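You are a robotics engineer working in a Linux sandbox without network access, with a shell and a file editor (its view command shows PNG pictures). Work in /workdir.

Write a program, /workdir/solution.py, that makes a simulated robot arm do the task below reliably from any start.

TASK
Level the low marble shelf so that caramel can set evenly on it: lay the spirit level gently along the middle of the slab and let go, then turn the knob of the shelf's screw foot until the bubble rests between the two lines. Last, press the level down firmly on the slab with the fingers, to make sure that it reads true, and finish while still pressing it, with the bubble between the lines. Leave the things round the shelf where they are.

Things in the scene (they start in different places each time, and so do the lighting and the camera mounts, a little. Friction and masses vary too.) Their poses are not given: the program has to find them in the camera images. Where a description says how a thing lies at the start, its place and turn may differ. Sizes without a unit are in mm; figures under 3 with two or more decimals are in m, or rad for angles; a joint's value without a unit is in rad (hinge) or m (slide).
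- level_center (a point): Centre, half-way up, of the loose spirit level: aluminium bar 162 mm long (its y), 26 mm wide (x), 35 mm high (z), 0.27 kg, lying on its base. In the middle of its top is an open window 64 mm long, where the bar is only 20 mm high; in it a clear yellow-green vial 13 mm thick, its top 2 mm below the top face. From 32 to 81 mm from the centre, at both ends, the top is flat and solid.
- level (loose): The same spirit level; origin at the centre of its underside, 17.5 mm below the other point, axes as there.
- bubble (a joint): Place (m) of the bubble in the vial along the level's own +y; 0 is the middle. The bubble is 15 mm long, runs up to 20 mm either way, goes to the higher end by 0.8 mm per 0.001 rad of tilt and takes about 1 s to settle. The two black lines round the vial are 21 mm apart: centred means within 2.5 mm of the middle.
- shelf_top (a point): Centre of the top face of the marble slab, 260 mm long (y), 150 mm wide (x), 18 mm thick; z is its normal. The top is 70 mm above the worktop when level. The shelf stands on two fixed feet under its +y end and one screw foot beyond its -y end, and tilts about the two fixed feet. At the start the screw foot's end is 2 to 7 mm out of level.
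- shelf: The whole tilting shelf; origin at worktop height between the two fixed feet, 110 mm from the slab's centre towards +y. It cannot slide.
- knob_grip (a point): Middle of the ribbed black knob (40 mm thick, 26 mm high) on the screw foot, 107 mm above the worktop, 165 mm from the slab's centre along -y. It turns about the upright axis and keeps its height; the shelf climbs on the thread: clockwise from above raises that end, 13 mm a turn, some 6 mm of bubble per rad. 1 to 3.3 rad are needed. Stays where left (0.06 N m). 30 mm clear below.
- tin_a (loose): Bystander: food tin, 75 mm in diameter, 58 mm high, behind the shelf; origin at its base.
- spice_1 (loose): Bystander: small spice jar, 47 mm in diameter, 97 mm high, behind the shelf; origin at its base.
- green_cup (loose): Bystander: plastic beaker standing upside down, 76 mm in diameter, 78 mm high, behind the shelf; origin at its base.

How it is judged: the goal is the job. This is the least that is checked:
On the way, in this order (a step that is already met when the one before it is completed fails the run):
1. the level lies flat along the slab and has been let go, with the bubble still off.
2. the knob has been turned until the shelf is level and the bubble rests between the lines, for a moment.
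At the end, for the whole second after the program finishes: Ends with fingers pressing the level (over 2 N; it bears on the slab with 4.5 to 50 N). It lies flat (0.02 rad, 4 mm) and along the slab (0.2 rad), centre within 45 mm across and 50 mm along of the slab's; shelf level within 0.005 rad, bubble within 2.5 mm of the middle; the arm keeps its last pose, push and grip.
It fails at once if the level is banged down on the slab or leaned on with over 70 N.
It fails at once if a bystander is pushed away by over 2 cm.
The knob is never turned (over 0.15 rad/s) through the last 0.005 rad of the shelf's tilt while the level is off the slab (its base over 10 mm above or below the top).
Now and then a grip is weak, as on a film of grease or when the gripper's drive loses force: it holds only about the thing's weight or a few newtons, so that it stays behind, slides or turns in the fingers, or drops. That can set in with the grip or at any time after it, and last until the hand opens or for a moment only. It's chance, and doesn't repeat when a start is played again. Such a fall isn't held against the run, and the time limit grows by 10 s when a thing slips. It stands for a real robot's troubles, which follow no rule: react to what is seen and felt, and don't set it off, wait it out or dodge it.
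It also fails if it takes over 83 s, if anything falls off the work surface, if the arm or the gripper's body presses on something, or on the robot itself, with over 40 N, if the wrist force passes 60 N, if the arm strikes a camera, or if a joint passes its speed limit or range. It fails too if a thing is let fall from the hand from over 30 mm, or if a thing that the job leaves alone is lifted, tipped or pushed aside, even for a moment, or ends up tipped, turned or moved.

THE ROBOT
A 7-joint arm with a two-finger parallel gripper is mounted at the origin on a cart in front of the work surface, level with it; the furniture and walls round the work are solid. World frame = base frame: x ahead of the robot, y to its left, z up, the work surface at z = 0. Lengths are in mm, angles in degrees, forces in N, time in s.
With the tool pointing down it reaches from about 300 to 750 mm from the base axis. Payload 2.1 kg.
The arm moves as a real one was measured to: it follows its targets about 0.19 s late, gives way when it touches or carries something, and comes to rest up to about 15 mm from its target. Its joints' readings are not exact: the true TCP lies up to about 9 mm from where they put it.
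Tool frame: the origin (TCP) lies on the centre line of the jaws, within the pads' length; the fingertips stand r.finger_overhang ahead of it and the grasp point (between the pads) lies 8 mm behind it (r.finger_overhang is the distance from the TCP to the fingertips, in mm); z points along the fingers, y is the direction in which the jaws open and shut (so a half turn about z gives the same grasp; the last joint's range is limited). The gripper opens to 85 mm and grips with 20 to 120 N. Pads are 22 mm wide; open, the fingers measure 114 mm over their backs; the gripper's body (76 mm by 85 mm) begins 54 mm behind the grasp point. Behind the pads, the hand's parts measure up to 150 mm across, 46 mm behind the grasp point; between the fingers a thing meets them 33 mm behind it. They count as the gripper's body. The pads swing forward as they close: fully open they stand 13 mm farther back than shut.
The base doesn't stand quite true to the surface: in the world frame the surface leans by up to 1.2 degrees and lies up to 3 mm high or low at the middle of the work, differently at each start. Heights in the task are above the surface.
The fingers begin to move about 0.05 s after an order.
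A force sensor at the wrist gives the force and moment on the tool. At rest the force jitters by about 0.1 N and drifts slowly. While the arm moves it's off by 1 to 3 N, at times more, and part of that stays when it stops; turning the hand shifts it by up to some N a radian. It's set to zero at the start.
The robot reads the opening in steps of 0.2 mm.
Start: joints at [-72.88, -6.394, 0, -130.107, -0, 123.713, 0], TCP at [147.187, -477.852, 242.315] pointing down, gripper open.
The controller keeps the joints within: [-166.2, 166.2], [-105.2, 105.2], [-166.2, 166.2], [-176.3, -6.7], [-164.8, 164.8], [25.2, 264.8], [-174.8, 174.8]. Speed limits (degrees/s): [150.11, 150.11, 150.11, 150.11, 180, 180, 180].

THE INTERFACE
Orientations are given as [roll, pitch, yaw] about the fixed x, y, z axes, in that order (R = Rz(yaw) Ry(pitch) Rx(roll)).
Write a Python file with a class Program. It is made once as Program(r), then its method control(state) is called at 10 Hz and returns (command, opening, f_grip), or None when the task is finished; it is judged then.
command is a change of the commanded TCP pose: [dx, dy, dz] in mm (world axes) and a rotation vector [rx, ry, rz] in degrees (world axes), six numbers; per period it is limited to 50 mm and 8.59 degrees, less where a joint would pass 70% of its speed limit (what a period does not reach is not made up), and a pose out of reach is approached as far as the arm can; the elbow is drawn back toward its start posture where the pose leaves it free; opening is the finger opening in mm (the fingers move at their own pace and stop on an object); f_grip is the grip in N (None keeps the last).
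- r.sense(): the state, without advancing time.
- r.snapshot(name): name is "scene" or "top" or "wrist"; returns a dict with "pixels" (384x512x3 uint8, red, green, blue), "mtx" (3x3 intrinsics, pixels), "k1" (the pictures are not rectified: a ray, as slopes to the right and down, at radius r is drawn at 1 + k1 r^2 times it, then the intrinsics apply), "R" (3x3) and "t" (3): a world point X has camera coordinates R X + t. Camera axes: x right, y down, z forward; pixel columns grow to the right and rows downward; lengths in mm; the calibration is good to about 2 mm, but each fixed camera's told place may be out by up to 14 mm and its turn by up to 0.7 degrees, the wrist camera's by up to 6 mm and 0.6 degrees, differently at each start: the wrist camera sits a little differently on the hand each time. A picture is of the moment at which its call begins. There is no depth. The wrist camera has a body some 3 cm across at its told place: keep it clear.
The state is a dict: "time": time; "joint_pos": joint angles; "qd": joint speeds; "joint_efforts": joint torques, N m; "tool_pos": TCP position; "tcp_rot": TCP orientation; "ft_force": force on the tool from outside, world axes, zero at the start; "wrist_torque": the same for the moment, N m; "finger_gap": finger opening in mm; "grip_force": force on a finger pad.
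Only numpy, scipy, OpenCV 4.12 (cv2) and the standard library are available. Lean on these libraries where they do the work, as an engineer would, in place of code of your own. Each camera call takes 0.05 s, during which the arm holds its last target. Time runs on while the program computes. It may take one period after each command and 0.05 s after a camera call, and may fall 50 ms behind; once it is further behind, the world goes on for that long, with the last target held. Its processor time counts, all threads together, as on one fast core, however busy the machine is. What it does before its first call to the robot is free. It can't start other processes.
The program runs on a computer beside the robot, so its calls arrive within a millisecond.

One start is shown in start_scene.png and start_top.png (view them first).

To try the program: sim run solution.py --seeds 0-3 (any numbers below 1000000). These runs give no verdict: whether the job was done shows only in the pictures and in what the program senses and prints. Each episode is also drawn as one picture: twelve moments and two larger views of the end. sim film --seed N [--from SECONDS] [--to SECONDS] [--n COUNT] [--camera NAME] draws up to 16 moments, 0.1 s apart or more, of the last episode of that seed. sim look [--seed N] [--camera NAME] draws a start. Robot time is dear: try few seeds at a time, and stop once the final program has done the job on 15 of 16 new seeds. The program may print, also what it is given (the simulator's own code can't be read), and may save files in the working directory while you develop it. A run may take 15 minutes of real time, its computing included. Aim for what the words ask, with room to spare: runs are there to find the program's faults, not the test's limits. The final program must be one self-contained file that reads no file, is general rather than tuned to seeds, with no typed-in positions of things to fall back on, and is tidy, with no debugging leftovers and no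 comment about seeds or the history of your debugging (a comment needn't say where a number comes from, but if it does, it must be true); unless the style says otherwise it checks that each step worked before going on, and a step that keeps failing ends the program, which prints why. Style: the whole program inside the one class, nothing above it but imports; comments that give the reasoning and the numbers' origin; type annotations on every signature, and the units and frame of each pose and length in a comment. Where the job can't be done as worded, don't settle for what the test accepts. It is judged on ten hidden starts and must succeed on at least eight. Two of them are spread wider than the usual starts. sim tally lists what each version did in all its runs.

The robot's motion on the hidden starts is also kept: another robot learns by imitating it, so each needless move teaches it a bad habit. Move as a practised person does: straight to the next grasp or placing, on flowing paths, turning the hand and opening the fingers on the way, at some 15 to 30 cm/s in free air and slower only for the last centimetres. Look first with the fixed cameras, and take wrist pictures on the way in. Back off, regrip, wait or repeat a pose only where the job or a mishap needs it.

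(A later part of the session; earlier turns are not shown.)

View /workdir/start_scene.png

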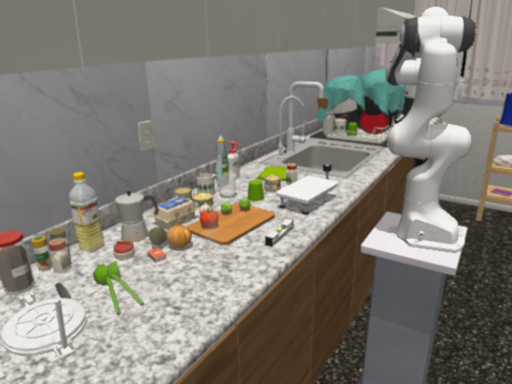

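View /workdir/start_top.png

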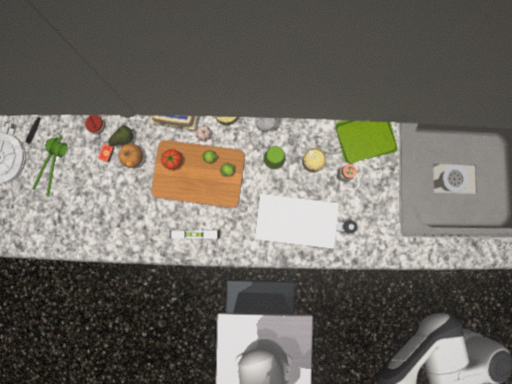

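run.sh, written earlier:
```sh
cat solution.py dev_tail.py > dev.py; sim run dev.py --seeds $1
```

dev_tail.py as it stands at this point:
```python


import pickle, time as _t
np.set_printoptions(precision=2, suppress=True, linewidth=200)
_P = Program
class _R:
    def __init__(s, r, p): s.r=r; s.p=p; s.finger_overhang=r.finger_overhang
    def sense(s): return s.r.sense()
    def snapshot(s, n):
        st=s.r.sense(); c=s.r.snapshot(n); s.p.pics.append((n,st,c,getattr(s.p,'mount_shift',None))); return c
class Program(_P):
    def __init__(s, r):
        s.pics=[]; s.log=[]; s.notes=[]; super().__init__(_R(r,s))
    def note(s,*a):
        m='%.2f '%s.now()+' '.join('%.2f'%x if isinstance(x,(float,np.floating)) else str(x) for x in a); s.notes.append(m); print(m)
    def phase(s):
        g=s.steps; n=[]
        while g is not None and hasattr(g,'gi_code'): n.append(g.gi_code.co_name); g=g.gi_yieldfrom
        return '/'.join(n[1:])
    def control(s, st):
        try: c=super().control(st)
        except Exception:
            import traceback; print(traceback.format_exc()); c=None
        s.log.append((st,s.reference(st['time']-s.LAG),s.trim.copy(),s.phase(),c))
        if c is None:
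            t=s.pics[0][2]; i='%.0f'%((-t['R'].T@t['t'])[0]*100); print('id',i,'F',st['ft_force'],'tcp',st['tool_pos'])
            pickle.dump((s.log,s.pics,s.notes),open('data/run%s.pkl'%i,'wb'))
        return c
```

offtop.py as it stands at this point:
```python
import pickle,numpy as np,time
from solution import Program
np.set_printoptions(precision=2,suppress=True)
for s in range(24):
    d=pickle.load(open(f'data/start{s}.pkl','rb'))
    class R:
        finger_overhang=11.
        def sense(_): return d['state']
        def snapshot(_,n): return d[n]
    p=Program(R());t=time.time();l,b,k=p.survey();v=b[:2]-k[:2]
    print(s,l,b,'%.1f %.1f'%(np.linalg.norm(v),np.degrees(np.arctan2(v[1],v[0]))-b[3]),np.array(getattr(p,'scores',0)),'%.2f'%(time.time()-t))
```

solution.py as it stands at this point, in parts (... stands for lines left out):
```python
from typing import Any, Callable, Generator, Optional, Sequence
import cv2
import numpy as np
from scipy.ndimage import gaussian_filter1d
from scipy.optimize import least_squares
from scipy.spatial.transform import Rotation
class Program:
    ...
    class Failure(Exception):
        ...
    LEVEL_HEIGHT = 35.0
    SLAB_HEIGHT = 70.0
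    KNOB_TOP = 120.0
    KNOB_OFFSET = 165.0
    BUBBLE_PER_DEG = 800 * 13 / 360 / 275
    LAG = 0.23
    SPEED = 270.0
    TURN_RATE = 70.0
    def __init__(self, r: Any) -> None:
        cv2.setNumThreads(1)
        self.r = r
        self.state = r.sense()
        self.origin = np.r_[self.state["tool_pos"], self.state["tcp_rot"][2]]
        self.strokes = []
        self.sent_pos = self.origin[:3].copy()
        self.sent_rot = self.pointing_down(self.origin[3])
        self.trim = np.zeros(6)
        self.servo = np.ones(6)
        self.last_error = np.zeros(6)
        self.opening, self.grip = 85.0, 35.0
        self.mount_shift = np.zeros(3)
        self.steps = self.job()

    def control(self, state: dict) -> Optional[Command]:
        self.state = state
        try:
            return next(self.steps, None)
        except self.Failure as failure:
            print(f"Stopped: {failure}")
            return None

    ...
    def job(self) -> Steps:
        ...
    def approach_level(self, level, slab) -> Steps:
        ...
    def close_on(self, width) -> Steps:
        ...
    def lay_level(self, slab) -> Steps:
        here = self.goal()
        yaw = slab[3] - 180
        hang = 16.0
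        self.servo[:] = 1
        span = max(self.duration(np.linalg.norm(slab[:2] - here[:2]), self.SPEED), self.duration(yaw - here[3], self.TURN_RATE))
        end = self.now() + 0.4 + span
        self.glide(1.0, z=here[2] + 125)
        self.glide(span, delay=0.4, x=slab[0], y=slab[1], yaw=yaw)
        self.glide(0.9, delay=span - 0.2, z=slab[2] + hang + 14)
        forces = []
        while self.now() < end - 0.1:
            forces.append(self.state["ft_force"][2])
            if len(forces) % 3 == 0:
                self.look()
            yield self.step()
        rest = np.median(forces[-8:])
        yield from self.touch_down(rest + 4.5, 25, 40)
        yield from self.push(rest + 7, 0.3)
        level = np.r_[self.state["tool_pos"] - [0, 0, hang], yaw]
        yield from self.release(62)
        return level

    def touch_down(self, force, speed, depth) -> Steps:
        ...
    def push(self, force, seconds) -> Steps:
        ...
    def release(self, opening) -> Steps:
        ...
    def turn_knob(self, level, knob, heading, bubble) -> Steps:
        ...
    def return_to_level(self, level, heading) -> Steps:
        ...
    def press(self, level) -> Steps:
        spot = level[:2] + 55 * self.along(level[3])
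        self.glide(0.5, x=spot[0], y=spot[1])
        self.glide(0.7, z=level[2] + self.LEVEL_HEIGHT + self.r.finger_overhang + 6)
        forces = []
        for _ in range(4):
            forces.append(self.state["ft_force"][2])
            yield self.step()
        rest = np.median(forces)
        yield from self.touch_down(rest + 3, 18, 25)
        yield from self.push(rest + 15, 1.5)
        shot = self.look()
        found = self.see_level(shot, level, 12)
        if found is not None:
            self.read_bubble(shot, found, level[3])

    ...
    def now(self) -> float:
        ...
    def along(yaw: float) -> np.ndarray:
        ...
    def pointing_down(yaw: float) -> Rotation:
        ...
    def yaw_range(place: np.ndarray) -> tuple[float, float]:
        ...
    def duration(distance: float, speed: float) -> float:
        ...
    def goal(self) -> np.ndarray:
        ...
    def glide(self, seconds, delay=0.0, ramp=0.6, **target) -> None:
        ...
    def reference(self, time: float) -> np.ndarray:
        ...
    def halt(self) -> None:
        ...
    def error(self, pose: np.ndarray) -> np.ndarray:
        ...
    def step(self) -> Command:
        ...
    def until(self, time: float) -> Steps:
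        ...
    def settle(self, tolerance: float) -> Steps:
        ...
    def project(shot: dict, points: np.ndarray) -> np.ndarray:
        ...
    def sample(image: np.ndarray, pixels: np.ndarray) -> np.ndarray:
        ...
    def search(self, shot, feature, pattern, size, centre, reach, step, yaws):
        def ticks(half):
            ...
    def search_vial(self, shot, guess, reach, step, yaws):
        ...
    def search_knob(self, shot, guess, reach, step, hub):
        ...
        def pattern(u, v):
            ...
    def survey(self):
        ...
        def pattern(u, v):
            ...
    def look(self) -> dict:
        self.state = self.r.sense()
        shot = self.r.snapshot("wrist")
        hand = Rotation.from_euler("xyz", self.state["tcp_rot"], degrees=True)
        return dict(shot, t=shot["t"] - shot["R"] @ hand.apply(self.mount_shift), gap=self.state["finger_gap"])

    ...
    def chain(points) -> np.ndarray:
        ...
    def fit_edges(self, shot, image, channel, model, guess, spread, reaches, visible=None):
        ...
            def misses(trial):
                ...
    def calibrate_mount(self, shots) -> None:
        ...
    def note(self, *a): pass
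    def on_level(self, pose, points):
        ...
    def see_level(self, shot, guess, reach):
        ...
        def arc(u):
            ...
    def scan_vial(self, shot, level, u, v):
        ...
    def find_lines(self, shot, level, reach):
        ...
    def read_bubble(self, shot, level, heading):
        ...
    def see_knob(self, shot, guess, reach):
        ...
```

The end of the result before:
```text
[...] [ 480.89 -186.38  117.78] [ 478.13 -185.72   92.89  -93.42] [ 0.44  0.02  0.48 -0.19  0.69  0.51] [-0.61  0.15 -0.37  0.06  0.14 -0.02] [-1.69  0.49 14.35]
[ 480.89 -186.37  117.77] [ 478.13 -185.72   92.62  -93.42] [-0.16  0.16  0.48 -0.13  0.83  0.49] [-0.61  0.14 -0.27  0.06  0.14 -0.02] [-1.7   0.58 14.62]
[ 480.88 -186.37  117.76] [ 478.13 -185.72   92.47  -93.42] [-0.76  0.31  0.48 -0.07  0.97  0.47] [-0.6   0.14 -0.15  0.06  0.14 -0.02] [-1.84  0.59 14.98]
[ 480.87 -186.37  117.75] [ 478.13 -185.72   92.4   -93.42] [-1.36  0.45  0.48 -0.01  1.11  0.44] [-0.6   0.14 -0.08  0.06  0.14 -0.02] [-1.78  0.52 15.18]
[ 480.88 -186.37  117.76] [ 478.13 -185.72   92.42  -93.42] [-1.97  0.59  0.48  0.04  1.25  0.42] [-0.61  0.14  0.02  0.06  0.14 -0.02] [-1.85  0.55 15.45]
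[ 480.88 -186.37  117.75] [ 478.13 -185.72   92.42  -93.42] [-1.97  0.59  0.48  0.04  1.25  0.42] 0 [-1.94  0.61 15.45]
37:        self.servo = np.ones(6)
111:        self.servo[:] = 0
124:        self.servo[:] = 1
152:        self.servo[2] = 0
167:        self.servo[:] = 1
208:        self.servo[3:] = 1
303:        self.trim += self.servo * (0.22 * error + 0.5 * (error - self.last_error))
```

```bash
cd /workdir; python3 - <<'E'
s=open('solution.py').read()
s=s.replace("""            forces.append(self.state["ft_force"][2])
            if len(forces) % 3 == 0:
                self.look()
""","""            forces.append(self.state["ft_force"][2])
            k=int(slab[0]*7)%6
            y=self.state['tool_pos'][1]
            if self.state['tool_pos'][2]>100 and y<[here[1]-10,here[1]-80,slab[1]+260,slab[1]+215,slab[1]+180,slab[1]+120][k]:
                print('drop',k,self.state['tool_pos'],slab); self.opening=32; p=self.state['tool_pos'].copy()
                yield self.step(); yield self.step(); yield self.step()
                self.halt(); self.opening=70; self.glide(1.2,x=p[0],y=p[1]-30,z=190)
                yield from self.until(self.now()+1.5); self.look(); raise self.Failure('diag')
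""")
open('diag.py','w').write(s+open('dev_tail.py').read())
E
sim run diag.py --seeds 11-18 > d.log; grep -E "drop|id " d.log; python3 - <<'E'
import re,pickle,cv2,numpy as np
ims=[]
for i in re.findall(r'id (\d+)',open('/workdir/d.log').read()):
    _,pics,_=pickle.load(open(f'/workdir/data/run{i}.pkl','rb'));im=pics[-1][2]['pixels'][...,::-1].copy();cv2.putText(im,i,(5,20),0,.6,(0,0,255),2);ims.append(im)
cv2.imwrite('/workdir/m0.png',np.vstack([np.hstack(ims[i:i+4]) for i in range(0,8,4)]))
E
```

View /workdir/m0.png

```text
    drop 0 [424.17 361.55 119.82] [ 452.58 -123.69   60.48   90.  ]
    id 38663 F [ 0.34 -0.27  0.3 ] tcp [423.5  332.82 187.05]
    drop 2 [432.8  162.13 127.45] [494.96 -95.05  63.19  93.  ]
    id 38262 F [0.18 0.15 0.31] tcp [432.83 129.07 189.04]
    drop 5 [533.2   24.11 133.6 ] [563.1  -92.09  67.87  84.  ]
    id 44079 F [0.15 0.19 0.12] tcp [533.68  -7.68 186.79]
    drop 2 [409.45 162.94 127.35] [423.82 -85.19  62.24  79.  ]
    id 38661 F [ 0.2   0.11 -0.01] tcp [408.75 129.73 189.97]
    drop 3 [434.22 119.91 130.32] [448.77 -76.86  67.83 101.  ]
    id 40378 F [-0.01  0.18  0.31] tcp [432.51  88.42 189.55]
    drop 1 [447.03 180.66 136.14] [ 529.96 -118.48   68.99   87.  ]
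    id 39681 F [ 0.1  -0.33  0.24] tcp [447.5  148.44 189.1 ]
    drop 1 [419.74 123.24 140.63] [ 483.7  -116.06   69.93   88.  ]
    id 41079 F [ 0.25 -0.22 -0.12] tcp [420.19  89.91 188.23]
    drop 1 [422.08 226.75 130.17] [451.1  -54.32  67.52  81.  ]
    id 37419 F [ 0.34 -0.35 -0.11] tcp [420.87 195.29 189.69]
```

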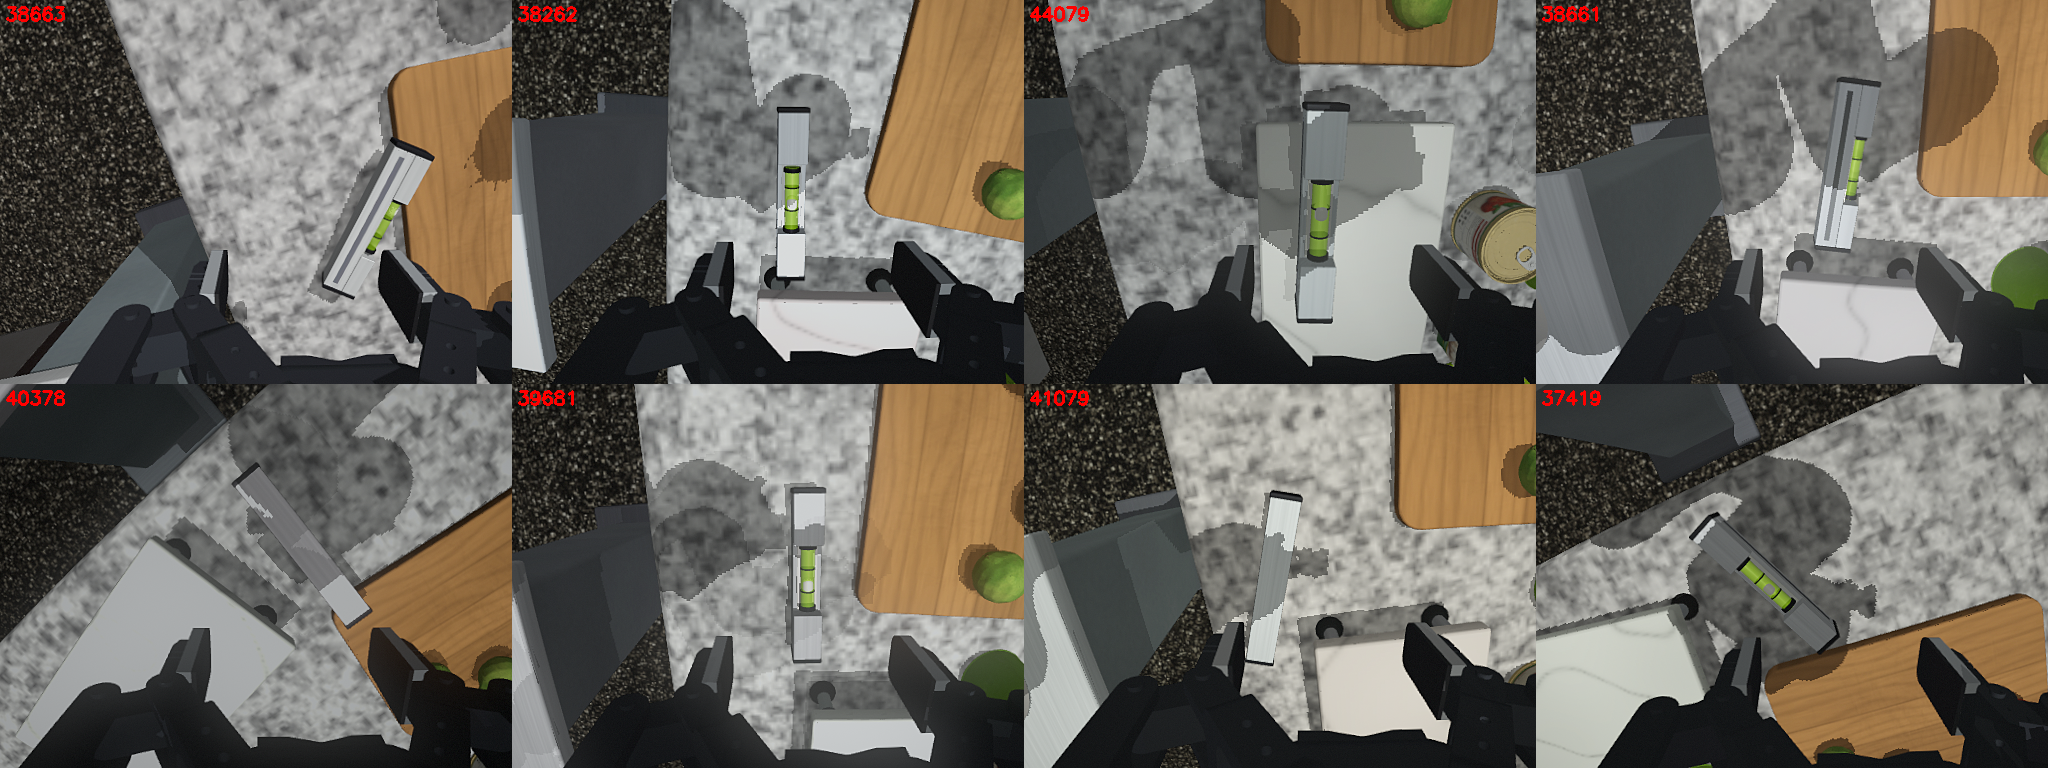

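```bash
cd /workdir; cp solution.py v1.py; cat > solution.py <<'E'
from typing import Any, Callable, Generator, Iterable, Optional

import cv2
import numpy as np
from scipy.ndimage import gaussian_filter1d
from scipy.optimize import least_squares
from scipy.spatial.transform import Rotation


class Program:
    """Lay the level on the slab, read it, turn the knob by that much, check, and press.

    Units are mm, degrees, N and s, and the frame is the world's, unless a comment says otherwise.
    A pose is [x, y, z, yaw]. For the hand it is the TCP, pointing down, and the heading of tool x.
    For a thing it is the centre of the level's underside, of the slab's top or of the knob's top;
    the slab's yaw heads away from the knob, and the level's and the knob's are the hand's on them.
    Each step is a generator that yields one command per period.
    """

    Command = tuple[list[float], float, float]
    Steps = Generator[Command, None, Any]
    Shot = dict[str, Any]
    Finder = Callable[[Shot, np.ndarray, float], Optional[np.ndarray]]

    class Failure(Exception):
        """A step cannot be done; the message says why."""

    # Sizes from the task (mm; heights above the worktop).
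    LEVEL_WIDTH, LEVEL_HEIGHT = 26.0, 35.0
    VIAL_AXIS = 26.5  # 35 - 2 - 13 / 2 above the level's base
    SLAB_TOP, KNOB_TOP = 70.0, 120.0
    KNOB_WIDTH, KNOB_OFFSET = 40.0, 165.0
    # mm of bubble per degree of knob: 800 mm/rad, 13 mm a turn, 110 + 165 mm between the feet.
    BUBBLE_PER_DEGREE = 800 * 13 / 360 / 275
    CENTRED = 1.3  # mm of bubble, about half of the 2.5 allowed

    GRASP_HEIGHT = 16.0  # TCP above the level's base: the tips, 11 mm lower, clear the surface by 5
    PRESS_OFFSET = 55.0  # mm from the level's centre: the middle of a solid end (32 to 81)
    GRIP = 35.0  # N, over ten times the level's weight
    SPEED = 270.0  # mm/s in free air
    TURN_RATE = 75.0  # degrees/s, under the 8.59 a period that a command allows
    LAG = 0.23  # s by which the TCP was measured to trail its path
    TRIES = 4

    def __init__(self, r: Any) -> None:
        cv2.setNumThreads(1)
        self.r = r
        self.state = r.sense()
        # The path is the origin pose plus overlapping strokes, so that moves blend into each other.
        self.origin = np.r_[self.state["tool_pos"], self.state["tcp_rot"][2]]
        self.strokes: list[tuple[np.ndarray, float, float]] = []  # pose change, start, duration
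        self.sent_pos, self.sent_rot = self.origin[:3].copy(), self.pointing_down(self.origin[3])
        # Feedback offsets of the target (shift, rotation vector), and the axes on which they adapt.
        self.trim, self.last_error, self.servo = np.zeros(6), np.zeros(6), np.ones(6)
        self.opening, self.grip = 85.0, self.GRIP
        self.mount_shift = np.zeros(3)  # true minus told place of the wrist camera, tool frame
        self.level, self.slab, self.knob = np.zeros((3, 4))  # poses, filled in by survey()
        self.steps = self.job()

    def control(self, state: dict[str, Any]) -> Optional[Command]:
        self.state = state
        try:
            return next(self.steps, None)
        except self.Failure as failure:
            print(f"Stopped: {failure}")
            return None

    # ---------------------------------------------------------------------------- the job

    def job(self) -> Steps:
        self.survey()
        yield from self.fly_to_level()
        seen = yield from self.sight(self.see_level, self.level, 50, "level")
        # The top camera's error is mostly a shift, so what it is out at the level it is out at the shelf.
        for pose in (self.slab, self.knob):
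            pose[:3] += seen[:3] - self.level[:3]
        self.level = seen
        yield from self.put_level_on_slab()

        bubble = yield from self.read_on_way_to_knob()
        for _ in range(self.TRIES):
            if bubble is not None and abs(bubble) > self.CENTRED:
                yield from self.turn_knob(bubble)
            bubble = yield from self.return_to_level()
            if abs(bubble) <= self.CENTRED and (yield from self.press_level()):
                return
        raise self.Failure(f"could not finish pressing with the bubble centred (it reads {bubble:.1f} mm)")

    def fly_to_level(self) -> Steps:
        """One sweep to above the level, calibrating the wrist camera on the way."""
        here = self.goal()
        x, y, _, yaw = self.level = self.facing(self.level, here[3], self.slab[3] - 180)
        span = max(self.duration(np.hypot(x - here[0], y - here[1]), self.SPEED),
                   self.duration(yaw - here[3], self.TURN_RATE) / 0.9)
        end = self.now() + span
        # x finishes early, which bows the path clear of the base; z drops late, once past the shelf.
        self.glide(0.6 * span, x=x)
        self.glide(span, y=y)
        self.glide(0.9 * span, yaw=yaw)
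        self.glide(0.55 * span + 0.3, delay=0.45 * span, z=135)
        shots = []
        for moment in np.linspace(end - 0.7 * span, end - 0.25 * span, 5):
            yield from self.until(moment)
            shots.append(self.look())
        self.calibrate_mount(shots)
        self.opening = self.LEVEL_WIDTH + 24
        yield from self.until(end - 0.1)

    def put_level_on_slab(self) -> Steps:
        for _ in range(self.TRIES):
            # The level is gripped at its centre of mass, where it has no cause to turn in the fingers.
            self.level, arrived = yield from self.descend(self.see_level, self.level, self.GRASP_HEIGHT, 1.4)
            if arrived:
                gap = yield from self.close()
                if gap > self.LEVEL_WIDTH + 4:
                    yield from self.release(gap + 15)
                    raise self.Failure(f"the level is {gap:.0f} mm wide in the fingers: it lies on its side")
                if self.holding_level() and (yield from self.lay_level()):
                    return
            yield from self.find_level_again()
            if self.level_is_laid(15, 4):
                return
        raise self.Failure("could not carry the level to the slab")

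    def holding_level(self) -> bool:
        return self.state["finger_gap"] > self.LEVEL_WIDTH - 5

    def level_is_laid(self, distance: float, angle: float) -> bool:
        """Whether the level is within distance (mm) and angle (degrees) of the slab's middle line."""
        off = self.level - self.slab
        return np.hypot(*off[:2]) < distance and abs(off[2]) < 25 and abs((off[3] + 90) % 180 - 90) < angle

    def lay_level(self) -> Steps:
        """Carry the level to the slab, set it down and let go. False if it is lost on the way."""
        here = self.goal()
        x, y, z, _ = self.slab
        yaw = self.slab[3] - 180  # the camera then trails, and keeps the vial in view on the way to the knob
        span = max(self.duration(np.hypot(x - here[0], y - here[1]), self.SPEED),
                   self.duration(yaw - here[3], self.TURN_RATE), 1.0)
        end = self.now() + 0.4 + span
        self.servo[:] = 1
        # The base rides 50 mm above the slab, over the tallest bystander (97 mm), and the fast descent
        # ends 14 mm short, as the surface's lean leaves the slab's height that unsure.
        self.glide(1.0, z=z + self.GRASP_HEIGHT + 50)
        self.glide(span, delay=0.4, x=x, y=y, yaw=yaw)
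        self.glide(0.8, delay=span - 0.2, z=z + self.GRASP_HEIGHT + 14)
        forces = []
        while self.now() < end + 0.3 and self.holding_level():
            self.level = np.r_[self.state["tool_pos"][:2], self.level[2], self.reference(self.now() - self.LAG)[3]]
            forces.append(self.state["ft_force"][2])
            yield self.step()
        if not self.holding_level():
            return False
        # 7 N takes off the level's 2.6 N weight and rocks it flat in the fingers before they open.
        landed = yield from self.bear_down(np.median(forces[-10:]), 7, 1, self.holding_level)
        self.level = np.r_[self.state["tool_pos"] - [0, 0, self.GRASP_HEIGHT], yaw]
        if not self.holding_level():
            return False
        if not landed:
            raise self.Failure("did not feel the slab under the level")
        yield from self.release(self.KNOB_WIDTH + 24)
        return True

    def find_level_again(self) -> Steps:
        """After a slip or a missed grasp: look from above the place where the level was last known."""
        worktop = self.slab[2] - self.SLAB_TOP
        yield from self.release(self.LEVEL_WIDTH + 24)
        x, y, _, yaw = self.level
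        self.glide(0.8, z=worktop + 160)
        self.glide(0.9, delay=0.2, x=x, y=y, yaw=yaw)
        yield from self.until(self.arrival() + self.LAG)
        found = yield from self.sight(self.see_fallen_level, np.array([x, y, worktop, yaw]), 130, "level upright")
        self.level = self.facing(found, yaw, self.slab[3] - 180)

    def head_for_knob(self, delay: float) -> None:
        """Start the move to above the knob, the sideways part after delay (s)."""
        x, y, z, _ = self.knob
        self.opening = self.KNOB_WIDTH + 24
        self.glide(0.8, z=z + 35)
        self.glide(self.duration(np.hypot(*(self.knob - self.goal())[:2]), 200), delay=delay, x=x, y=y)

    def read_on_way_to_knob(self) -> Steps:
        """Watch the bubble swing while the hand leaves. Gives its resting place (mm), or None."""
        self.knob[2] = self.level[2] + self.KNOB_TOP - self.SLAB_TOP
        self.head_for_knob(0.35)
        start, readings = self.now(), []
        while self.now() < start + 1.15:
            yield self.step()
            shot = self.look()
            reading = self.see_bubble(shot, self.level, 12)
            if reading is not None:
                self.level = reading[:4]
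                readings.append((shot["time"], reading[4]))
        if len(readings) < 5:
            return None
        if not self.level_is_laid(35, 9):
            raise self.Failure("the level does not lie along the middle of the slab")
        return self.resting_place(*np.array(readings).T)

    def turn_knob(self, bubble: float) -> Steps:
        """Turn the knob, in one go, by as much as brings the bubble (mm) to the middle."""
        # A bubble away from the knob means that the knob's end is low, and clockwise raises it.
        turn = -bubble / self.BUBBLE_PER_DEGREE
        # The hand winds back beforehand only as far as the last joint's range makes it.
        low, high = self.yaw_range(self.knob)
        yaw = self.knob[3] = np.clip(self.goal()[3], low - min(turn, 0), high - max(turn, 0))
        self.head_for_knob(0.0)
        yield from self.until(self.now())
        there = self.arrival()
        span = self.duration(yaw - self.goal()[3], self.TURN_RATE)
        self.glide(span, yaw=yaw)
        yield from self.until(max(there - 0.1, self.now() + span - 0.6))
        self.knob = yield from self.sight(self.see_knob, self.knob, 35, "knob")
        # With the TCP at the knob's mid-height the pads cover nearly all of its 26 mm.
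        self.knob, arrived = yield from self.descend(self.see_knob, self.knob, -13, 1.0)
        if arrived and abs((yield from self.close()) - self.KNOB_WIDTH) < 4:
            self.servo[3:] = 1  # the position is left soft, so that the knob guides the hand
            self.glide(self.duration(turn, self.TURN_RATE), yaw=yaw + turn)
            yield from self.until(self.arrival() + self.LAG)
        yield from self.release(self.KNOB_WIDTH + 28)

    def press_spot(self) -> np.ndarray:
        """[x, y] on the level's end ahead of the hand, from where the camera has the vial below it."""
        return self.level[:2] + self.PRESS_OFFSET * self.along(self.level[3])

    def return_to_level(self) -> Steps:
        """Move to above the nearer-facing end of the level, shutting the fingers. Gives the bubble (mm)."""
        here = self.goal()
        self.level = self.facing(self.level, here[3])
        (x, y), yaw = self.press_spot(), self.level[3]
        span = max(self.duration(np.hypot(x - here[0], y - here[1]), 200),
                   self.duration(yaw - here[3], self.TURN_RATE))
        self.glide(0.6, z=self.knob[2] + 30)
        self.glide(span, delay=0.4, x=x, y=y, yaw=yaw)
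        yield from self.until(self.now() + 0.7)
        self.opening = 0.0
        yield from self.until(self.arrival() - 0.1)
        reading = yield from self.sight(self.see_bubble, self.level, 20, "bubble")
        self.level = reading[:4]
        if not self.level_is_laid(35, 9):
            raise self.Failure("the level does not lie along the middle of the slab")
        return reading[4]

    def press_level(self) -> Steps:
        """Press with the shut fingertips. True if they bear on the level and it still reads true."""
        x, y = self.press_spot()
        touch = self.level[2] + self.LEVEL_HEIGHT + self.r.finger_overhang  # TCP height at contact
        self.glide(0.5, x=x, y=y)
        self.glide(0.6, z=touch + 12)
        forces = []
        for _ in range(5):
            forces.append(self.state["ft_force"][2])
            yield self.step()
        # 13 N is firm, and with the level's weight well inside the 4.5 to 50 N asked for.
        if (yield from self.bear_down(np.median(forces), 13, 3)) and abs(self.state["tool_pos"][2] - touch) < 15:
            reading = yield from self.sight(self.see_bubble, self.level, 12, "bubble")
            if abs(reading[4]) < self.CENTRED + 0.7:
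                return True
        yield from self.release(0.0)
        return False

    # ---------------------------------------------------------------------------- skills

    def sight(self, see: Finder, guess: np.ndarray, reach: float, name: str) -> Steps:
        """Look for a thing within reach (mm) of the guessed pose until it is seen."""
        for _ in range(5):
            found = see(self.look(), guess, reach)
            if found is not None:
                return found
            yield from self.until(self.now() + 0.2)
        raise self.Failure(f"the wrist camera does not see the {name}")

    def descend(self, see: Finder, pose: np.ndarray, height: float, seconds: float) -> Steps:
        """Lower the open hand to height (mm) above a thing's pose, with a second look on the way.

        Gives the thing's pose and whether the hand got there without bumping into something.
        """
        off = pose - self.goal()
        span = max(0.6, self.duration(np.hypot(*off[:2]), self.SPEED), self.duration(off[3], self.TURN_RATE))
        start = self.now() + span - 0.6
        self.glide(span, x=pose[0], y=pose[1], yaw=pose[3])
        self.glide(seconds, delay=span - 0.6, z=pose[2] + height)
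        yield from self.until(start + 0.45)
        closer = see(self.look(), pose, 12)
        if closer is not None:
            pose = closer
            self.glide(0.5, x=pose[0], y=pose[1], z=pose[2] + height, yaw=pose[3])
        free, end = self.state["ft_force"], self.arrival() + self.LAG - 0.1
        while self.now() < end or (np.abs(self.error(self.goal())[:3]).max() > 2 and self.now() < end + 1):
            if np.linalg.norm(self.state["ft_force"] - free) > 10:
                return pose, False
            yield self.step()
        return pose, True

    def close(self) -> Steps:
        """Shut the fingers until they stop. Gives the gap (mm)."""
        self.opening = 0.0
        self.servo[:] = 0  # feedback would only fight what is held
        yield self.step()
        for _ in range(10):
            gap = self.state["finger_gap"]
            yield self.step()
            if gap - self.state["finger_gap"] < 0.5 or self.state["grip_force"] > 0.8 * self.grip:
                break
        return self.state["finger_gap"]

    def release(self, opening: float) -> Steps:
        """Set the opening (mm), and make the place where the hand is its target so that it won't spring."""
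        self.origin = np.r_[self.state["tool_pos"], self.reference(self.now() - self.LAG)[3]]
        self.strokes = []
        self.last_error[:] = 0
        self.opening, self.grip = opening, self.GRIP
        yield self.step()
        self.servo[:] = 1

    def bear_down(self, free: float, force: float, periods: int, go_on: Callable[[], bool] = lambda: True) -> Steps:
        """Sink at 25 mm/s until the upward force has stood at force (N) over its free reading for some periods."""
        self.servo[2] = 0
        steady = 0
        for _ in range(45):
            if not go_on():
                break
            place, felt = self.state["tool_pos"], self.state["ft_force"][2] - free
            # The arm gives about 0.6 N/mm, so this closes a fifth of the shortfall in each period.
            sink = np.clip(0.36 * (force - felt), -2.5, 2.5)
            self.origin[2] -= sink
            if felt > 2:
                # The sagging arm also pushes away from its base, which would drag the level along.
                self.trim[:2] -= 0.35 * sink * place[:2] / np.hypot(*place[:2])
                self.grip = 20.0  # the least, so that a held level can rock flat
            yield self.step()
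            still = abs(self.state["tool_pos"][2] - place[2]) < 0.2
            steady = steady + 1 if still and abs(self.state["ft_force"][2] - free - force) < 1.5 else 0
            if steady >= periods:
                return True
        return False

    # ---------------------------------------------------------------------------- motion

    def now(self) -> float:
        return self.state["time"]

    @staticmethod
    def along(yaw: float) -> np.ndarray:
        return np.array([np.cos(np.radians(yaw)), np.sin(np.radians(yaw))])

    @staticmethod
    def pointing_down(yaw: float) -> Rotation:
        return Rotation.from_euler("xyz", [180, 0, yaw], degrees=True)

    @staticmethod
    def yaw_range(pose: np.ndarray) -> tuple[float, float]:
        """The hand's yaws at a place: the last joint is about the bearing less the yaw, and ends at 174.8."""
        bearing = np.degrees(np.arctan2(pose[1], pose[0]))
        return bearing - 165, bearing + 165

    def facing(self, level: np.ndarray, *yaws: float) -> np.ndarray:
        """The level's pose, taken the way round that the hand can reach with least turning from the yaws."""
        low, high = self.yaw_range(level)
        choices = [yaw for yaw in level[3] + 180 * np.arange(-3, 4) if low < yaw < high]
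        return np.r_[level[:3], min(choices, key=lambda yaw: np.abs(yaw - np.array(yaws)).sum())]

    @staticmethod
    def duration(distance: float, speed: float) -> float:
        """Time (s) for a stroke of that length (mm or degrees), given 0.6 s to get up to speed."""
        cruise = abs(distance) / speed
        return max(0.2, cruise + 0.6 if cruise > 0.6 else 2 * np.sqrt(0.6 * cruise))

    def goal(self) -> np.ndarray:
        """The hand's pose once all strokes are done."""
        return self.origin + sum(change for change, _, _ in self.strokes)

    def arrival(self) -> float:
        """The time at which all strokes are done."""
        return max([self.now()] + [start + seconds for _, start, seconds in self.strokes])

    def glide(self, seconds: float, delay: float = 0.0, **target: float) -> None:
        """Add a stroke that takes the goal's named axes (x, y, z, yaw) to the given values."""
        change = np.array([target.get(axis, old) - old for axis, old in zip(("x", "y", "z", "yaw"), self.goal())])
        if np.abs(change).max() > 0.01:
            self.strokes.append((change, self.now() + delay, seconds))

    def reference(self, time: float) -> np.ndarray:
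        """The hand's pose on the path at a time. Each stroke cruises between raised-cosine speed ramps."""
        pose = self.origin.copy()
        for change, start, seconds in self.strokes:
            ramp = min(0.6, seconds / 2)
            t = min(max(time - start, 0.0), seconds)
            edge = min(t, seconds - t)
            done = edge - ramp / 2 if edge > ramp else (edge - ramp / np.pi * np.sin(np.pi * edge / ramp)) / 2
            share = done / (seconds - ramp)
            pose += change * (share if t < seconds / 2 else 1 - share)
        return pose

    def hand(self) -> Rotation:
        return Rotation.from_euler("xyz", self.state["tcp_rot"], degrees=True)

    def error(self, pose: np.ndarray) -> np.ndarray:
        """The shift and the rotation vector from the hand to a pose."""
        turn = self.pointing_down(pose[3]) * self.hand().inv()
        return np.r_[pose[:3] - self.state["tool_pos"], turn.as_rotvec(degrees=True)]

    def step(self) -> Command:
        """The next command: the path one period ahead, plus a PI trim against the arm's friction and sag."""
        self.state = self.r.sense()  # pictures and computing have taken time
        due, pose = self.reference(self.now() - self.LAG), self.reference(self.now() + 0.1)
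        # At speed the error is mostly timing, so it counts for less.
        error = self.error(due) / (1 + (np.linalg.norm(pose[:3] - due[:3]) / 25) ** 2)
        limit = np.repeat([20, 3], 3)
        self.trim = np.clip(self.trim + self.servo * (0.2 * error + 0.35 * (error - self.last_error)), -limit, limit)
        self.last_error = error
        shift = pose[:3] + self.trim[:3] - self.sent_pos
        wanted = Rotation.from_rotvec(self.trim[3:], degrees=True) * self.pointing_down(pose[3])
        turn = (wanted * self.sent_rot.inv()).as_rotvec(degrees=True)
        # Keeping inside the controller's limits means that what is sent is what it takes as its target.
        shift *= 48 / max(48, np.linalg.norm(shift))
        turn *= 8.5 / max(8.5, np.linalg.norm(turn))
        self.sent_pos += shift
        self.sent_rot = Rotation.from_rotvec(turn, degrees=True) * self.sent_rot
        return [*shift, *turn], self.opening, self.grip

    def until(self, time: float) -> Steps:
        while self.now() < time - 0.05:
            yield self.step()

    # ---------------------------------------------------------------------------- vision tools

    def look(self) -> Shot:
        """A wrist picture, corrected for the camera's mount, with the hand's state at that moment."""
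        self.state = self.r.sense()
        shot = self.r.snapshot("wrist")
        return dict(shot, t=shot["t"] - shot["R"] @ self.hand().apply(self.mount_shift), time=self.now(),
                    hand=self.hand().as_matrix(), tcp=self.state["tool_pos"], gap=self.state["finger_gap"])

    @staticmethod
    def project(shot: Shot, points: np.ndarray) -> np.ndarray:
        """Pixels of world points. The distortion is capped outside the picture, where it would fold back."""
        seen = points @ shot["R"].T + shot["t"]
        slopes = seen[..., :2] / seen[..., 2:]
        slopes = slopes * (1 + shot["k1"] * np.minimum((slopes ** 2).sum(-1, keepdims=True), 2.0))
        return slopes * np.diag(shot["mtx"])[:2] + shot["mtx"][:2, 2]

    @staticmethod
    def sample(image: np.ndarray, pixels: np.ndarray) -> np.ndarray:
        return cv2.remap(image, pixels.astype(np.float32), None, cv2.INTER_LINEAR, borderMode=cv2.BORDER_REPLICATE)

    def search(self, shot: Shot, feature: np.ndarray, pattern: Callable[..., tuple[np.ndarray, np.ndarray]],
               size: float, centre: np.ndarray, reach: tuple[float, float], step: float,
               yaws: Iterable[float]) -> tuple[float, np.ndarray]:
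        """Best score and pose of a flat pattern, in the horizontal plane through centre (lengths in mm).

        pattern(|along|, |across|) gives two masks, at most size from the middle: where the feature image
        should be high and where low. A feature with two channels has one for each mask.
        """
        def ticks(half: float) -> np.ndarray:
            return step * np.arange(-(half // step), half // step + 1)

        x, y = np.meshgrid(ticks(reach[0] + size), ticks(reach[1] + size))
        grid = np.dstack([x, y, np.zeros_like(x)]) + centre[:3]
        plan = self.sample(feature, self.project(shot, grid))
        x, y = np.meshgrid(ticks(size), ticks(size))
        results = []
        for yaw in yaws:
            c, s = self.along(yaw)
            high, low = pattern(np.abs(c * x + s * y), np.abs(c * y - s * x))
            kernel = np.dstack([high / high.sum(), low / -low.sum()]).astype(np.float32)
            scores = cv2.matchTemplate(plan, kernel if plan.ndim == 3 else kernel.sum(-1), cv2.TM_CCORR)
            _, score, _, (column, row) = cv2.minMaxLoc(scores)
            results.append((score, np.r_[grid[row + len(x) // 2, column + len(x) // 2], yaw]))
        return max(results, key=lambda result: result[0])

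    @staticmethod
    def chain(points: np.ndarray) -> np.ndarray:
        """The segments (n, 2, 3) of a line through points."""
        return np.stack([points[:-1], points[1:]], axis=1)

    def fit_edges(self, shot: Shot, image: np.ndarray, model: Callable[[np.ndarray], np.ndarray],
                  guess: np.ndarray, reaches: tuple[int, ...], channel: Any = 0,
                  last_row: int = 380) -> tuple[np.ndarray, np.ndarray]:
        """Fit a model's parameters (mm or degrees) to the picture. Also gives which of its segments match.

        model(parameters) gives segments that have their brighter side, in their channel of the image, on
        the left. Each round looks for edges within its reach (pixels) of them, down to last_row.
        """
        def misses(trial: np.ndarray) -> np.ndarray:
            return ((self.project(shot, model(trial)).mean(1) - target) * normal).sum(1)

        def residuals(trial: np.ndarray) -> np.ndarray:
            return np.r_[misses(trial)[used], (trial - guess) / 10]  # the guess holds what the edges leave free

        fitted = guess
        for reach in reaches:
            ends = self.project(shot, model(fitted))
            middle, tangent, rows = ends.mean(1), ends[:, 1] - ends[:, 0], np.arange(len(ends))
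            normal = tangent[:, ::-1] * [1, -1] / np.linalg.norm(tangent, axis=1, keepdims=True)
            offsets = np.arange(-reach - 2.5, reach + 2.6, 0.5)
            profile = self.sample(image, middle[:, None] + normal[:, None] * offsets[:, None])
            profile = np.atleast_3d(profile)[rows, :, channel]
            # The edge is picked by brightness ratio, in which black outdoes a shadow, and placed by slope.
            rise = np.log((profile[:, 8:-2] + 10) / (profile[:, 2:-8] + 10))
            near = rise.argmax(1)[:, None] + np.arange(1, 10)
            weight = np.maximum(profile[rows[:, None], near + 1] - profile[rows[:, None], near - 1], 0) ** 2 + 1e-6
            target = middle + normal * np.average(offsets[near], axis=1, weights=weight)[:, None]
            used = (rise.max(1) > 0.3) & ((middle > 3) & (middle < [508, last_row])).all(1)
            fitted = least_squares(residuals, fitted, loss="cauchy", f_scale=max(0.7, reach / 4), max_nfev=6).x
        return fitted, used & (np.abs(misses(fitted)) < 1.5)

    # ---------------------------------------------------------------------------- finding things

    def survey(self) -> None:
        """Find the level, the slab and the knob with the top camera, anywhere in the arm's reach ahead."""
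        shot = self.r.snapshot("top")
        middle, reach = np.array([500.0, 0, 0]), (250, 620)
        _, level = self.search_vial(shot, middle, reach, 4, range(0, 180, 15))
        vial_score, self.level = self.search_vial(shot, level, (8, 8), 1.5, level[3] + np.arange(-12, 13, 3))

        # In any light the slab is a plain, pale 260 by 150 rectangle on a speckled worktop.
        def rectangle(u: np.ndarray, v: np.ndarray) -> tuple[np.ndarray, np.ndarray]:
            inside = (u < 126) & (v < 71)
            return inside, (u < 146) & (v < 91) & ~inside

        pixels = shot["pixels"].astype(np.float32)
        grey = np.log(pixels.mean(-1) + 10)
        slope = np.hypot(cv2.Sobel(grey, -1, 1, 0), cv2.Sobel(grey, -1, 0, 1)) / 8
        plain = np.exp(-(slope / 0.016) ** 2) * (pixels.min(-1) > 0.7 * pixels.max(-1))
        _, slab = self.search(shot, plain, rectangle, 174, middle + [0, 0, self.SLAB_TOP], reach, 6, range(0, 180, 6))
        slab_score, self.slab = self.search(shot, plain, rectangle, 174, slab, (10, 10), 2, slab[3] + np.arange(-4, 5))
        beyond = np.r_[self.slab[:2] - self.KNOB_OFFSET * self.along(self.slab[3]), self.KNOB_TOP]
        knob_score, self.knob = self.search_knob(shot, beyond, 20, 1.5, (24, 32))
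        # Each bar is about half of what the thing scores in poor light.
        for name, score, bar in (("level", vial_score, 0.35), ("slab", slab_score, 0.35), ("knob", knob_score, 0.25)):
            if score < bar:
                raise self.Failure(f"the top camera does not see the {name}")

    def search_vial(self, shot: Shot, level: np.ndarray, reach: tuple[float, float], step: float,
                    yaws: Iterable[float]) -> tuple[float, np.ndarray]:
        """Score and rough pose of the level: a lime strip in colourless surroundings, unlike fruit or a cup."""
        def strip(u: np.ndarray, v: np.ndarray) -> tuple[np.ndarray, np.ndarray]:
            return (u < 27) & (v < 5), (u < 38) & (v < 19) & ((u > 32) | (v > 10))

        red, green, blue = cv2.split(shot["pixels"].astype(np.float32))
        lime = np.minimum(green - blue, 2 * (green - red) + 0.3 * (green - blue)) / (green + 20)
        coloured = 0.8 - blue / (np.maximum(red, green) + 1)
        feature = np.clip(cv2.merge([lime, coloured]) / 0.35, 0, 1) * np.float32([1, 2])
        score, pose = self.search(shot, feature, strip, 42, level[:3] + [0, 0, self.VIAL_AXIS], reach, step, yaws)
        return score, pose - [0, 0, self.VIAL_AXIS, 0]

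    def search_knob(self, shot: Shot, knob: np.ndarray, reach: float, step: float,
                    light: tuple[float, float]) -> tuple[float, np.ndarray]:
        """Score and rough pose of the knob: its black top against what lies between the light radii (mm)."""
        def rings(u: np.ndarray, v: np.ndarray) -> tuple[np.ndarray, np.ndarray]:
            radius = np.hypot(u, v)
            return (radius > 11) & (radius < 18), (radius >= light[0]) & (radius < light[1])

        darkness = -np.log(shot["pixels"][..., 1] + np.float32(10))
        return self.search(shot, darkness, rings, max(18, light[1]), knob, (reach, reach), step, [0])

    def calibrate_mount(self, shots: list[Shot]) -> None:
        """Find the wrist camera's place on the hand from the outline of the fully open pads."""
        # As the background sweeps by, each pixel's brightest value leaves only the hand dark.
        image = np.max([shot["pixels"][..., 1] for shot in shots], axis=0).astype(np.float32)
        shot = shots[-1]
        in_tool = dict(shot, R=shot["R"] @ shot["hand"], t=shot["R"] @ shot["tcp"] + shot["t"])
        # Tool frame: tip, far and near edge of a 22 mm pad, whose black facing shows 1.5 mm thick.
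        y, tip = shot["gap"] / 2, self.r.finger_overhang - 13
        sides = [([9, -y, tip], [-8, -y, tip]), ([11, -y, tip - 25], [11, -y, tip - 3]),
                 ([-11, -y - 1.5, tip - 3], [-11, -y - 1.5, tip - 32])]
        pad = np.concatenate([self.chain(np.linspace(a, b, 9)) for a, b in sides])
        pads = np.concatenate([pad, pad[:, ::-1] * [1, -1, 1]])
        shift, matched = self.fit_edges(in_tool, image, lambda trial: pads - trial, np.zeros(3), (16, 8, 4, 2))
        # Without a good fit the told place stands: its 6 mm are within the fingers' clearance.
        if matched.mean() > 0.7 and np.linalg.norm(shift) < 10:
            self.mount_shift = shift

    def on_level(self, level: np.ndarray, points: np.ndarray) -> np.ndarray:
        """World points from points in the level's frame: along it, across it, up from its base."""
        c, s = self.along(level[3])
        return points @ np.array([[c, s, 0], [-s, c, 0], [0, 0, 1]]) + level[:3]

    def on_vial(self, along: Iterable[float], across: Iterable[float]) -> np.ndarray:
        """A grid of points on the vial's upper side, in the level's frame; 0.2 mm proud, like its lines."""
        u, v = np.meshgrid(along, across)
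        return np.dstack([u, v, self.VIAL_AXIS + np.sqrt(6.7 ** 2 - v ** 2)])

    def scan_vial(self, shot: Shot, level: np.ndarray, along: np.ndarray, across: Iterable[float]) -> np.ndarray:
        points = self.on_level(level, self.on_vial(along, across))
        return self.sample(shot["pixels"].astype(np.float32), self.project(shot, points))

    def find_lines(self, shot: Shot, level: np.ndarray) -> float:
        """Where (mm along the level) the middle of two thin dark lines 21 mm apart lies."""
        along = np.arange(-260, 261) / 10  # ten samples a mm
        # The bubble can hide the top of a line, but not its flanks.
        light = gaussian_filter1d(np.log(self.scan_vial(shot, level, along, [-5.3, -2, 2, 5.3])[..., 1] + 10), 4)
        dip = (np.minimum(light[:, :-40], light[:, 40:]) - light[:, 20:-20]).max(0)
        dip = gaussian_filter1d(np.maximum(dip, 0), 5)
        return along[20 + 105 + np.argmax(dip[:-210] * dip[210:])]

    def see_level(self, shot: Shot, guess: np.ndarray, reach: float) -> Optional[np.ndarray]:
        """The level's pose, within reach (mm) of the guess. Its known length gives its height."""
        score, level = self.search_vial(shot, guess, (reach, reach), 1.5, guess[3] + np.arange(-9, 10, 3))
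        if score < 0.3:
            return None
        level[:2] += self.find_lines(shot, level) * self.along(level[3])
        # One half in the level's frame: where the black end cap (4 mm long in the pictures) begins and
        # both edges of a line, by brightness, and one flank of the vial, by greenness.
        cap = self.chain(np.linspace([77, -10, self.LEVEL_HEIGHT], [77, 10, self.LEVEL_HEIGHT], 9))
        inner, outer = self.on_vial([10, 11], [-3, -1, 1, 3]).transpose(1, 0, 2)
        flank = self.chain(np.linspace([24, 6.5, self.VIAL_AXIS], [-24, 6.5, self.VIAL_AXIS], 13))
        half = np.concatenate([cap, self.chain(inner), self.chain(outer[::-1]), flank])
        edges = np.concatenate([half, half * [-1, -1, 1]])
        channel = np.tile(np.repeat([0, 1], [len(half) - len(flank), len(flank)]), 2)
        _, green, blue = cv2.split(shot["pixels"].astype(np.float32))
        image = cv2.merge([green, np.maximum(green - blue, 0)])
        # The hand fills the picture from about row 325 when open, and from the fingertips when shut.
        level, matched = self.fit_edges(shot, image, lambda trial: self.on_level(trial, edges), level, (12, 5, 2),
                                        channel, 325 if shot["gap"] > 20 else 225)
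        return level if matched[channel == 0].sum() >= 9 and matched[channel == 1].sum() >= 14 else None

    def see_fallen_level(self, shot: Shot, guess: np.ndarray, reach: float) -> Optional[np.ndarray]:
        """The level's pose at any yaw, on the worktop (the guess's height) or on the slab."""
        tries = [self.search_vial(shot, guess + [0, 0, height, 0], (reach, reach), 2.5, range(0, 180, 12))
                 for height in (0, self.SLAB_TOP)]
        for _, rough in sorted(tries, key=lambda result: -result[0]):
            level = self.see_level(shot, rough, 12)
            if level is not None and abs(level[2] - rough[2]) < 25:
                return level
        return None

    def see_bubble(self, shot: Shot, guess: np.ndarray, reach: float) -> Optional[np.ndarray]:
        """The level's pose followed by the bubble's place (mm from the middle, positive away from the knob)."""
        level = self.see_level(shot, guess, reach)
        if level is None:
            return None
        along = np.arange(-270, 271) / 10
        _, green, blue = self.scan_vial(shot, level, along, np.linspace(-2, 2, 5)).mean(0).T
        # Lit or shaded, the bubble is neither green like the vial nor black like its lines and collars.
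        pale = np.clip(np.minimum(blue / (green + 1) - 0.68, green / np.median(green) - 0.55) / 0.12, -1, 1)
        total = np.r_[0, np.cumsum(pale)]
        stop = np.argmax(total - np.minimum.accumulate(total))  # the stretch with the largest sum
        start = np.argmin(total[:stop + 1])
        if not 70 < stop - start < 130:  # about 10 mm of the bubble show pale
            return None
        place = (along[start] + along[stop - 1]) / 2
        return np.r_[level, place * np.sign(self.along(level[3]) @ self.along(self.slab[3]))]

    @staticmethod
    def resting_place(times: np.ndarray, places: np.ndarray) -> float:
        """Where the bubble will come to rest (mm), from its places (mm) over a second of its swing."""
        # Filmed swings fit a damped spring (decay 1.12 /s at 2.36 rad/s); the vial ends at 20 mm.
        decay, stiffness, dt = 1.12, 1.12 ** 2 + 2.36 ** 2, 0.01
        clock = np.arange(times[0], times[-1] + dt, dt)

        def misses(trial: np.ndarray) -> np.ndarray:
            rest, place, speed = trial.tolist()
            swing = []
            for _ in clock:
                swing.append(place)
                speed += (stiffness * (rest - place) - 2 * decay * speed) * dt
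                place += speed * dt
                if abs(place) > 20:
                    place, speed = 20 * np.sign(place), 0.0
            return np.interp(times, clock, swing) - places

        guess = [np.clip(places[-1], -18, 18), places[0], (places[1] - places[0]) / (times[1] - times[0])]
        return float(np.clip(least_squares(misses, guess, loss="soft_l1", f_scale=0.3, max_nfev=12).x[0], -20, 20))

    def see_knob(self, shot: Shot, guess: np.ndarray, reach: float) -> Optional[np.ndarray]:
        """The knob's pose, within reach (mm) of the guess, from the bright disc on its top."""
        score, rough = self.search_knob(shot, guess, reach, 1.0, (0, 7))
        # The disc's radius, which gives its height, was measured as 8.4 mm.
        rim = self.chain(8.4 * np.c_[self.along(np.linspace(0, 360, 33)).T, np.zeros(33)])
        place, matched = self.fit_edges(shot, shot["pixels"][..., 1].astype(np.float32),
                                        lambda trial: rim + trial, rough[:3], (5, 2))
        return np.r_[place, guess[3]] if score > 0.35 and matched.mean() > 0.7 else None
E
sed -i '/yield from self.until(self.now())$/d' solution.py
cat > dev_tail.py <<'E'


import pickle
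np.set_printoptions(precision=1, suppress=True, linewidth=200)
_P = Program
class _R:
    def __init__(s, r, p): s.r=r; s.p=p; s.finger_overhang=r.finger_overhang
    def sense(s): return s.r.sense()
    def snapshot(s, n):
        st=s.r.sense(); c=s.r.snapshot(n); s.p.pics.append((n,st,c,getattr(s.p,'mount_shift',None))); return c
class Program(_P):
    def __init__(s, r):
        s.pics=[]; s.log=[]; s.notes=[]; s.ph=''; super().__init__(_R(r,s))
    def note(s,*a,show=True):
        m='%.2f '%s.now()+' '.join('%.2f'%x if isinstance(x,(float,np.floating)) else str(x) for x in a); s.notes.append(m)
        if show: print(m)
    def calibrate_mount(s,x): super().calibrate_mount(x); s.note('mount',s.mount_shift,show=not s.mount_shift.any())
    def see_level(s,*a): o=super().see_level(*a); s.note('level' if o is not None else 'NOLEVEL',o,show=o is None); return o
    def see_knob(s,*a): o=super().see_knob(*a); s.note('knob' if o is not None else 'NOKNOB',o,show=o is None); return o
    def see_bubble(s,*a): o=super().see_bubble(*a); s.note('bubble',None if o is None else o[4],show=o is None or 'read_on' not in s.ph); return o
    def resting_place(s,t,p): o=super().resting_place(t,p); s.note('rest',o,p); return o
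    def see_fallen_level(s,*a): o=super().see_fallen_level(*a); s.note('FALLEN',o); return o
    def phase(s):
        g=s.steps; n=[]
        while g is not None and hasattr(g,'gi_code'): n.append(g.gi_code.co_name); g=g.gi_yieldfrom
        return '/'.join(n[1:])
    def control(s, st):
        try: c=super().control(st)
        except Exception:
            import traceback; print(traceback.format_exc()); c=None
        s.ph=s.phase(); s.log.append((st,s.reference(st['time']-s.LAG),s.trim.copy(),s.ph,c))
        if c is None:
            t=s.pics[0][2]; i='%.0f'%((-t['R'].T@t['t'])[0]*100)
            L=[n for n in s.notes if ' level ' in n]
            print('id',i,'F',st['ft_force'],'tcp',st['tool_pos'],'q7max %.0f'%max(abs(l[0]['joint_pos'][6]) for l in s.log),*[x.split('level')[1] for x in L[-2:]])
            pickle.dump((s.log,s.pics,s.notes),open('data/run%s.pkl'%i,'wb'))
        return c
E
cat > offtop.py <<'E'
import pickle,numpy as np,time
from solution import Program
np.set_printoptions(precision=0,suppress=True)
for s in range(24):
    d=pickle.load(open(f'data/start{s}.pkl','rb'))
    class R:
        finger_overhang=11.
        def sense(_): return d['state']
        def snapshot(_,n): return d[n]
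    p=Program(R());p.survey();v=p.slab[:2]-p.knob[:2]
    print(s,p.level,p.slab,'%.0f'%np.linalg.norm(v),end='; ')
E
python3 offtop.py; echo; bash run.sh 3,5,20,21 | grep -v drawn
```

```text
0 [420. 454.   0. 105.] [ 536. -110.   70.   79.] 163; 1 [388. 298.   0.  78.] [464. -78.  70.  90.] 162; 2 [410. 270.   0. 123.] [ 480. -170.   70.   95.] 164; 3 [382. 255.   0. 126.] [ 502. -212.   70.   92.] 160; 4 [424. 380.   0.  27.] [ 424. -114.   70.   80.] 159; 5 [384. 334.   0.  78.] [418. -60.  70.  84.] 160; 6 [398. 270.   0.  42.] [ 470. -138.   70.   87.] 162; 7 [412. 318.   0. 156.] [ 442. -178.   70.   96.] 159; 8 [414. 238.   0. 123.] [436. -98.  70.  96.] 162; 9 [500. 350.   0.  84.] [506. -68.  70.  96.] 162; 10 [386. 250.   0. 129.] [ 428. -184.   70.   82.] 164; 11 [386. 384.   0.  63.] [ 428. -122.   70.   90.] 162; 12 [376. 387.   0. 102.] [492. -82.  70.  93.] 160; 13 [476. 360.   0.  75.] [570. -74.  70.  84.] 164; 14 [378. 422.   0. 102.] [412. -70.  70.  79.] 162; 15 [414. 264.   0.  45.] [442. -66.  70. 101.] 164; 16 [394. 280.   0.  90.] [ 516. -124.   70.   87.] 162; 17 [370. 244.   0.  63.] [ 466. -100.   70.   88.] 159; 18 [408. 326.   0.  45.] [450. -44.  70.  81.] 162; 19 [418. 430.   0.  54.] [518. -60.  70.  80.] 162; 20 [378. 226.   0. 111.] [ 584. -258.   70.   93.] 165; 21 [422. 430.   0. 168.] [ 538. -224.   70.   80.] 162; 22 [390. 384.   0. 135.] [ 408. -158.   70.   86.] 162; 23 [418. 302.   0. 141.] [ 550. -240.   70.   88.] 164; 
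seed 3: ran (21.32 s, 0.12 s of it while the program computed)
  peaks (forces smoothed over 0.04 s; joint_speed as a share of its limit): {'wrist_N': 13.81, 'joint_speed': 0.41}
  printed:
    10.88 rest 11.33 [ 7.5  9.7 11.4 12.6 13.3 13.7 13.4 13.1]
    17.62 bubble -0.15
    19.98 bubble -0.00
    id 39959 F [-1.6  2.3 12.9] tcp [ 510.6 -255.9  109.4] q7max 156  [ 509.1 -201.5   59.2  -88.2]  [ 510.6 -202.1   61.3  -87.2]
seed 5: ran (22.37 s, 0.17 s of it while the program computed)
  peaks (forces smoothed over 0.04 s; joint_speed as a share of its limit): {'wrist_N': 13.16, 'joint_speed': 0.43}
  printed:
    11.03 rest 17.57 [12.1 13.4 15.2 16.4 17.5 18.4 18.6 19.4]
    18.88 bubble 0.10
    21.02 bubble 0.15
    id 40139 F [-2.4  0.1 12.7] tcp [ 420.3 -120.2  111.2] q7max 164  [425.  -64.8  61.  -96.1]  [426.7 -64.5  63.  -95. ]
seed 20: ran (20.69 s, 0.19 s of it while the program computed)
  peaks (forces smoothed over 0.04 s; joint_speed as a share of its limit): {'wrist_N': 12.78, 'joint_speed': 0.41}
  printed:
    9.64 NOLEVEL None
    9.64 bubble None
    10.54 rest 9.93 [ 7.8  9.1  9.6 10.  10.8 10.8 10.2]
    16.99 bubble -0.20
    19.34 bubble 0.15
    id 41422 F [-1.4  1.6 12.4] tcp [ 595.9 -301.2  120.2] q7max 143  [ 594.2 -245.8   67.8  -87. ]  [ 595.5 -246.3   70.8  -85.5]
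seed 21: ran (22.08 s, 0.18 s of it while the program computed)
  peaks (forces smoothed over 0.04 s; joint_speed as a share of its limit): {'wrist_N': 15.01, 'joint_speed': 0.41}
  printed:
    12.33 rest 8.45 [19.7 18.3 16.1 13.6 11.2  9.4  8.1  6.6]
    18.38 bubble 0.80
    20.73 bubble 0.75
    id 44874 F [-0.4  2.1 12.4] tcp [ 525.7 -289.8  120.2] q7max 138  [ 535.2 -236.9   67.9  -99.6]  [ 535.8 -237.    70.4  -98.3]
4 run
```

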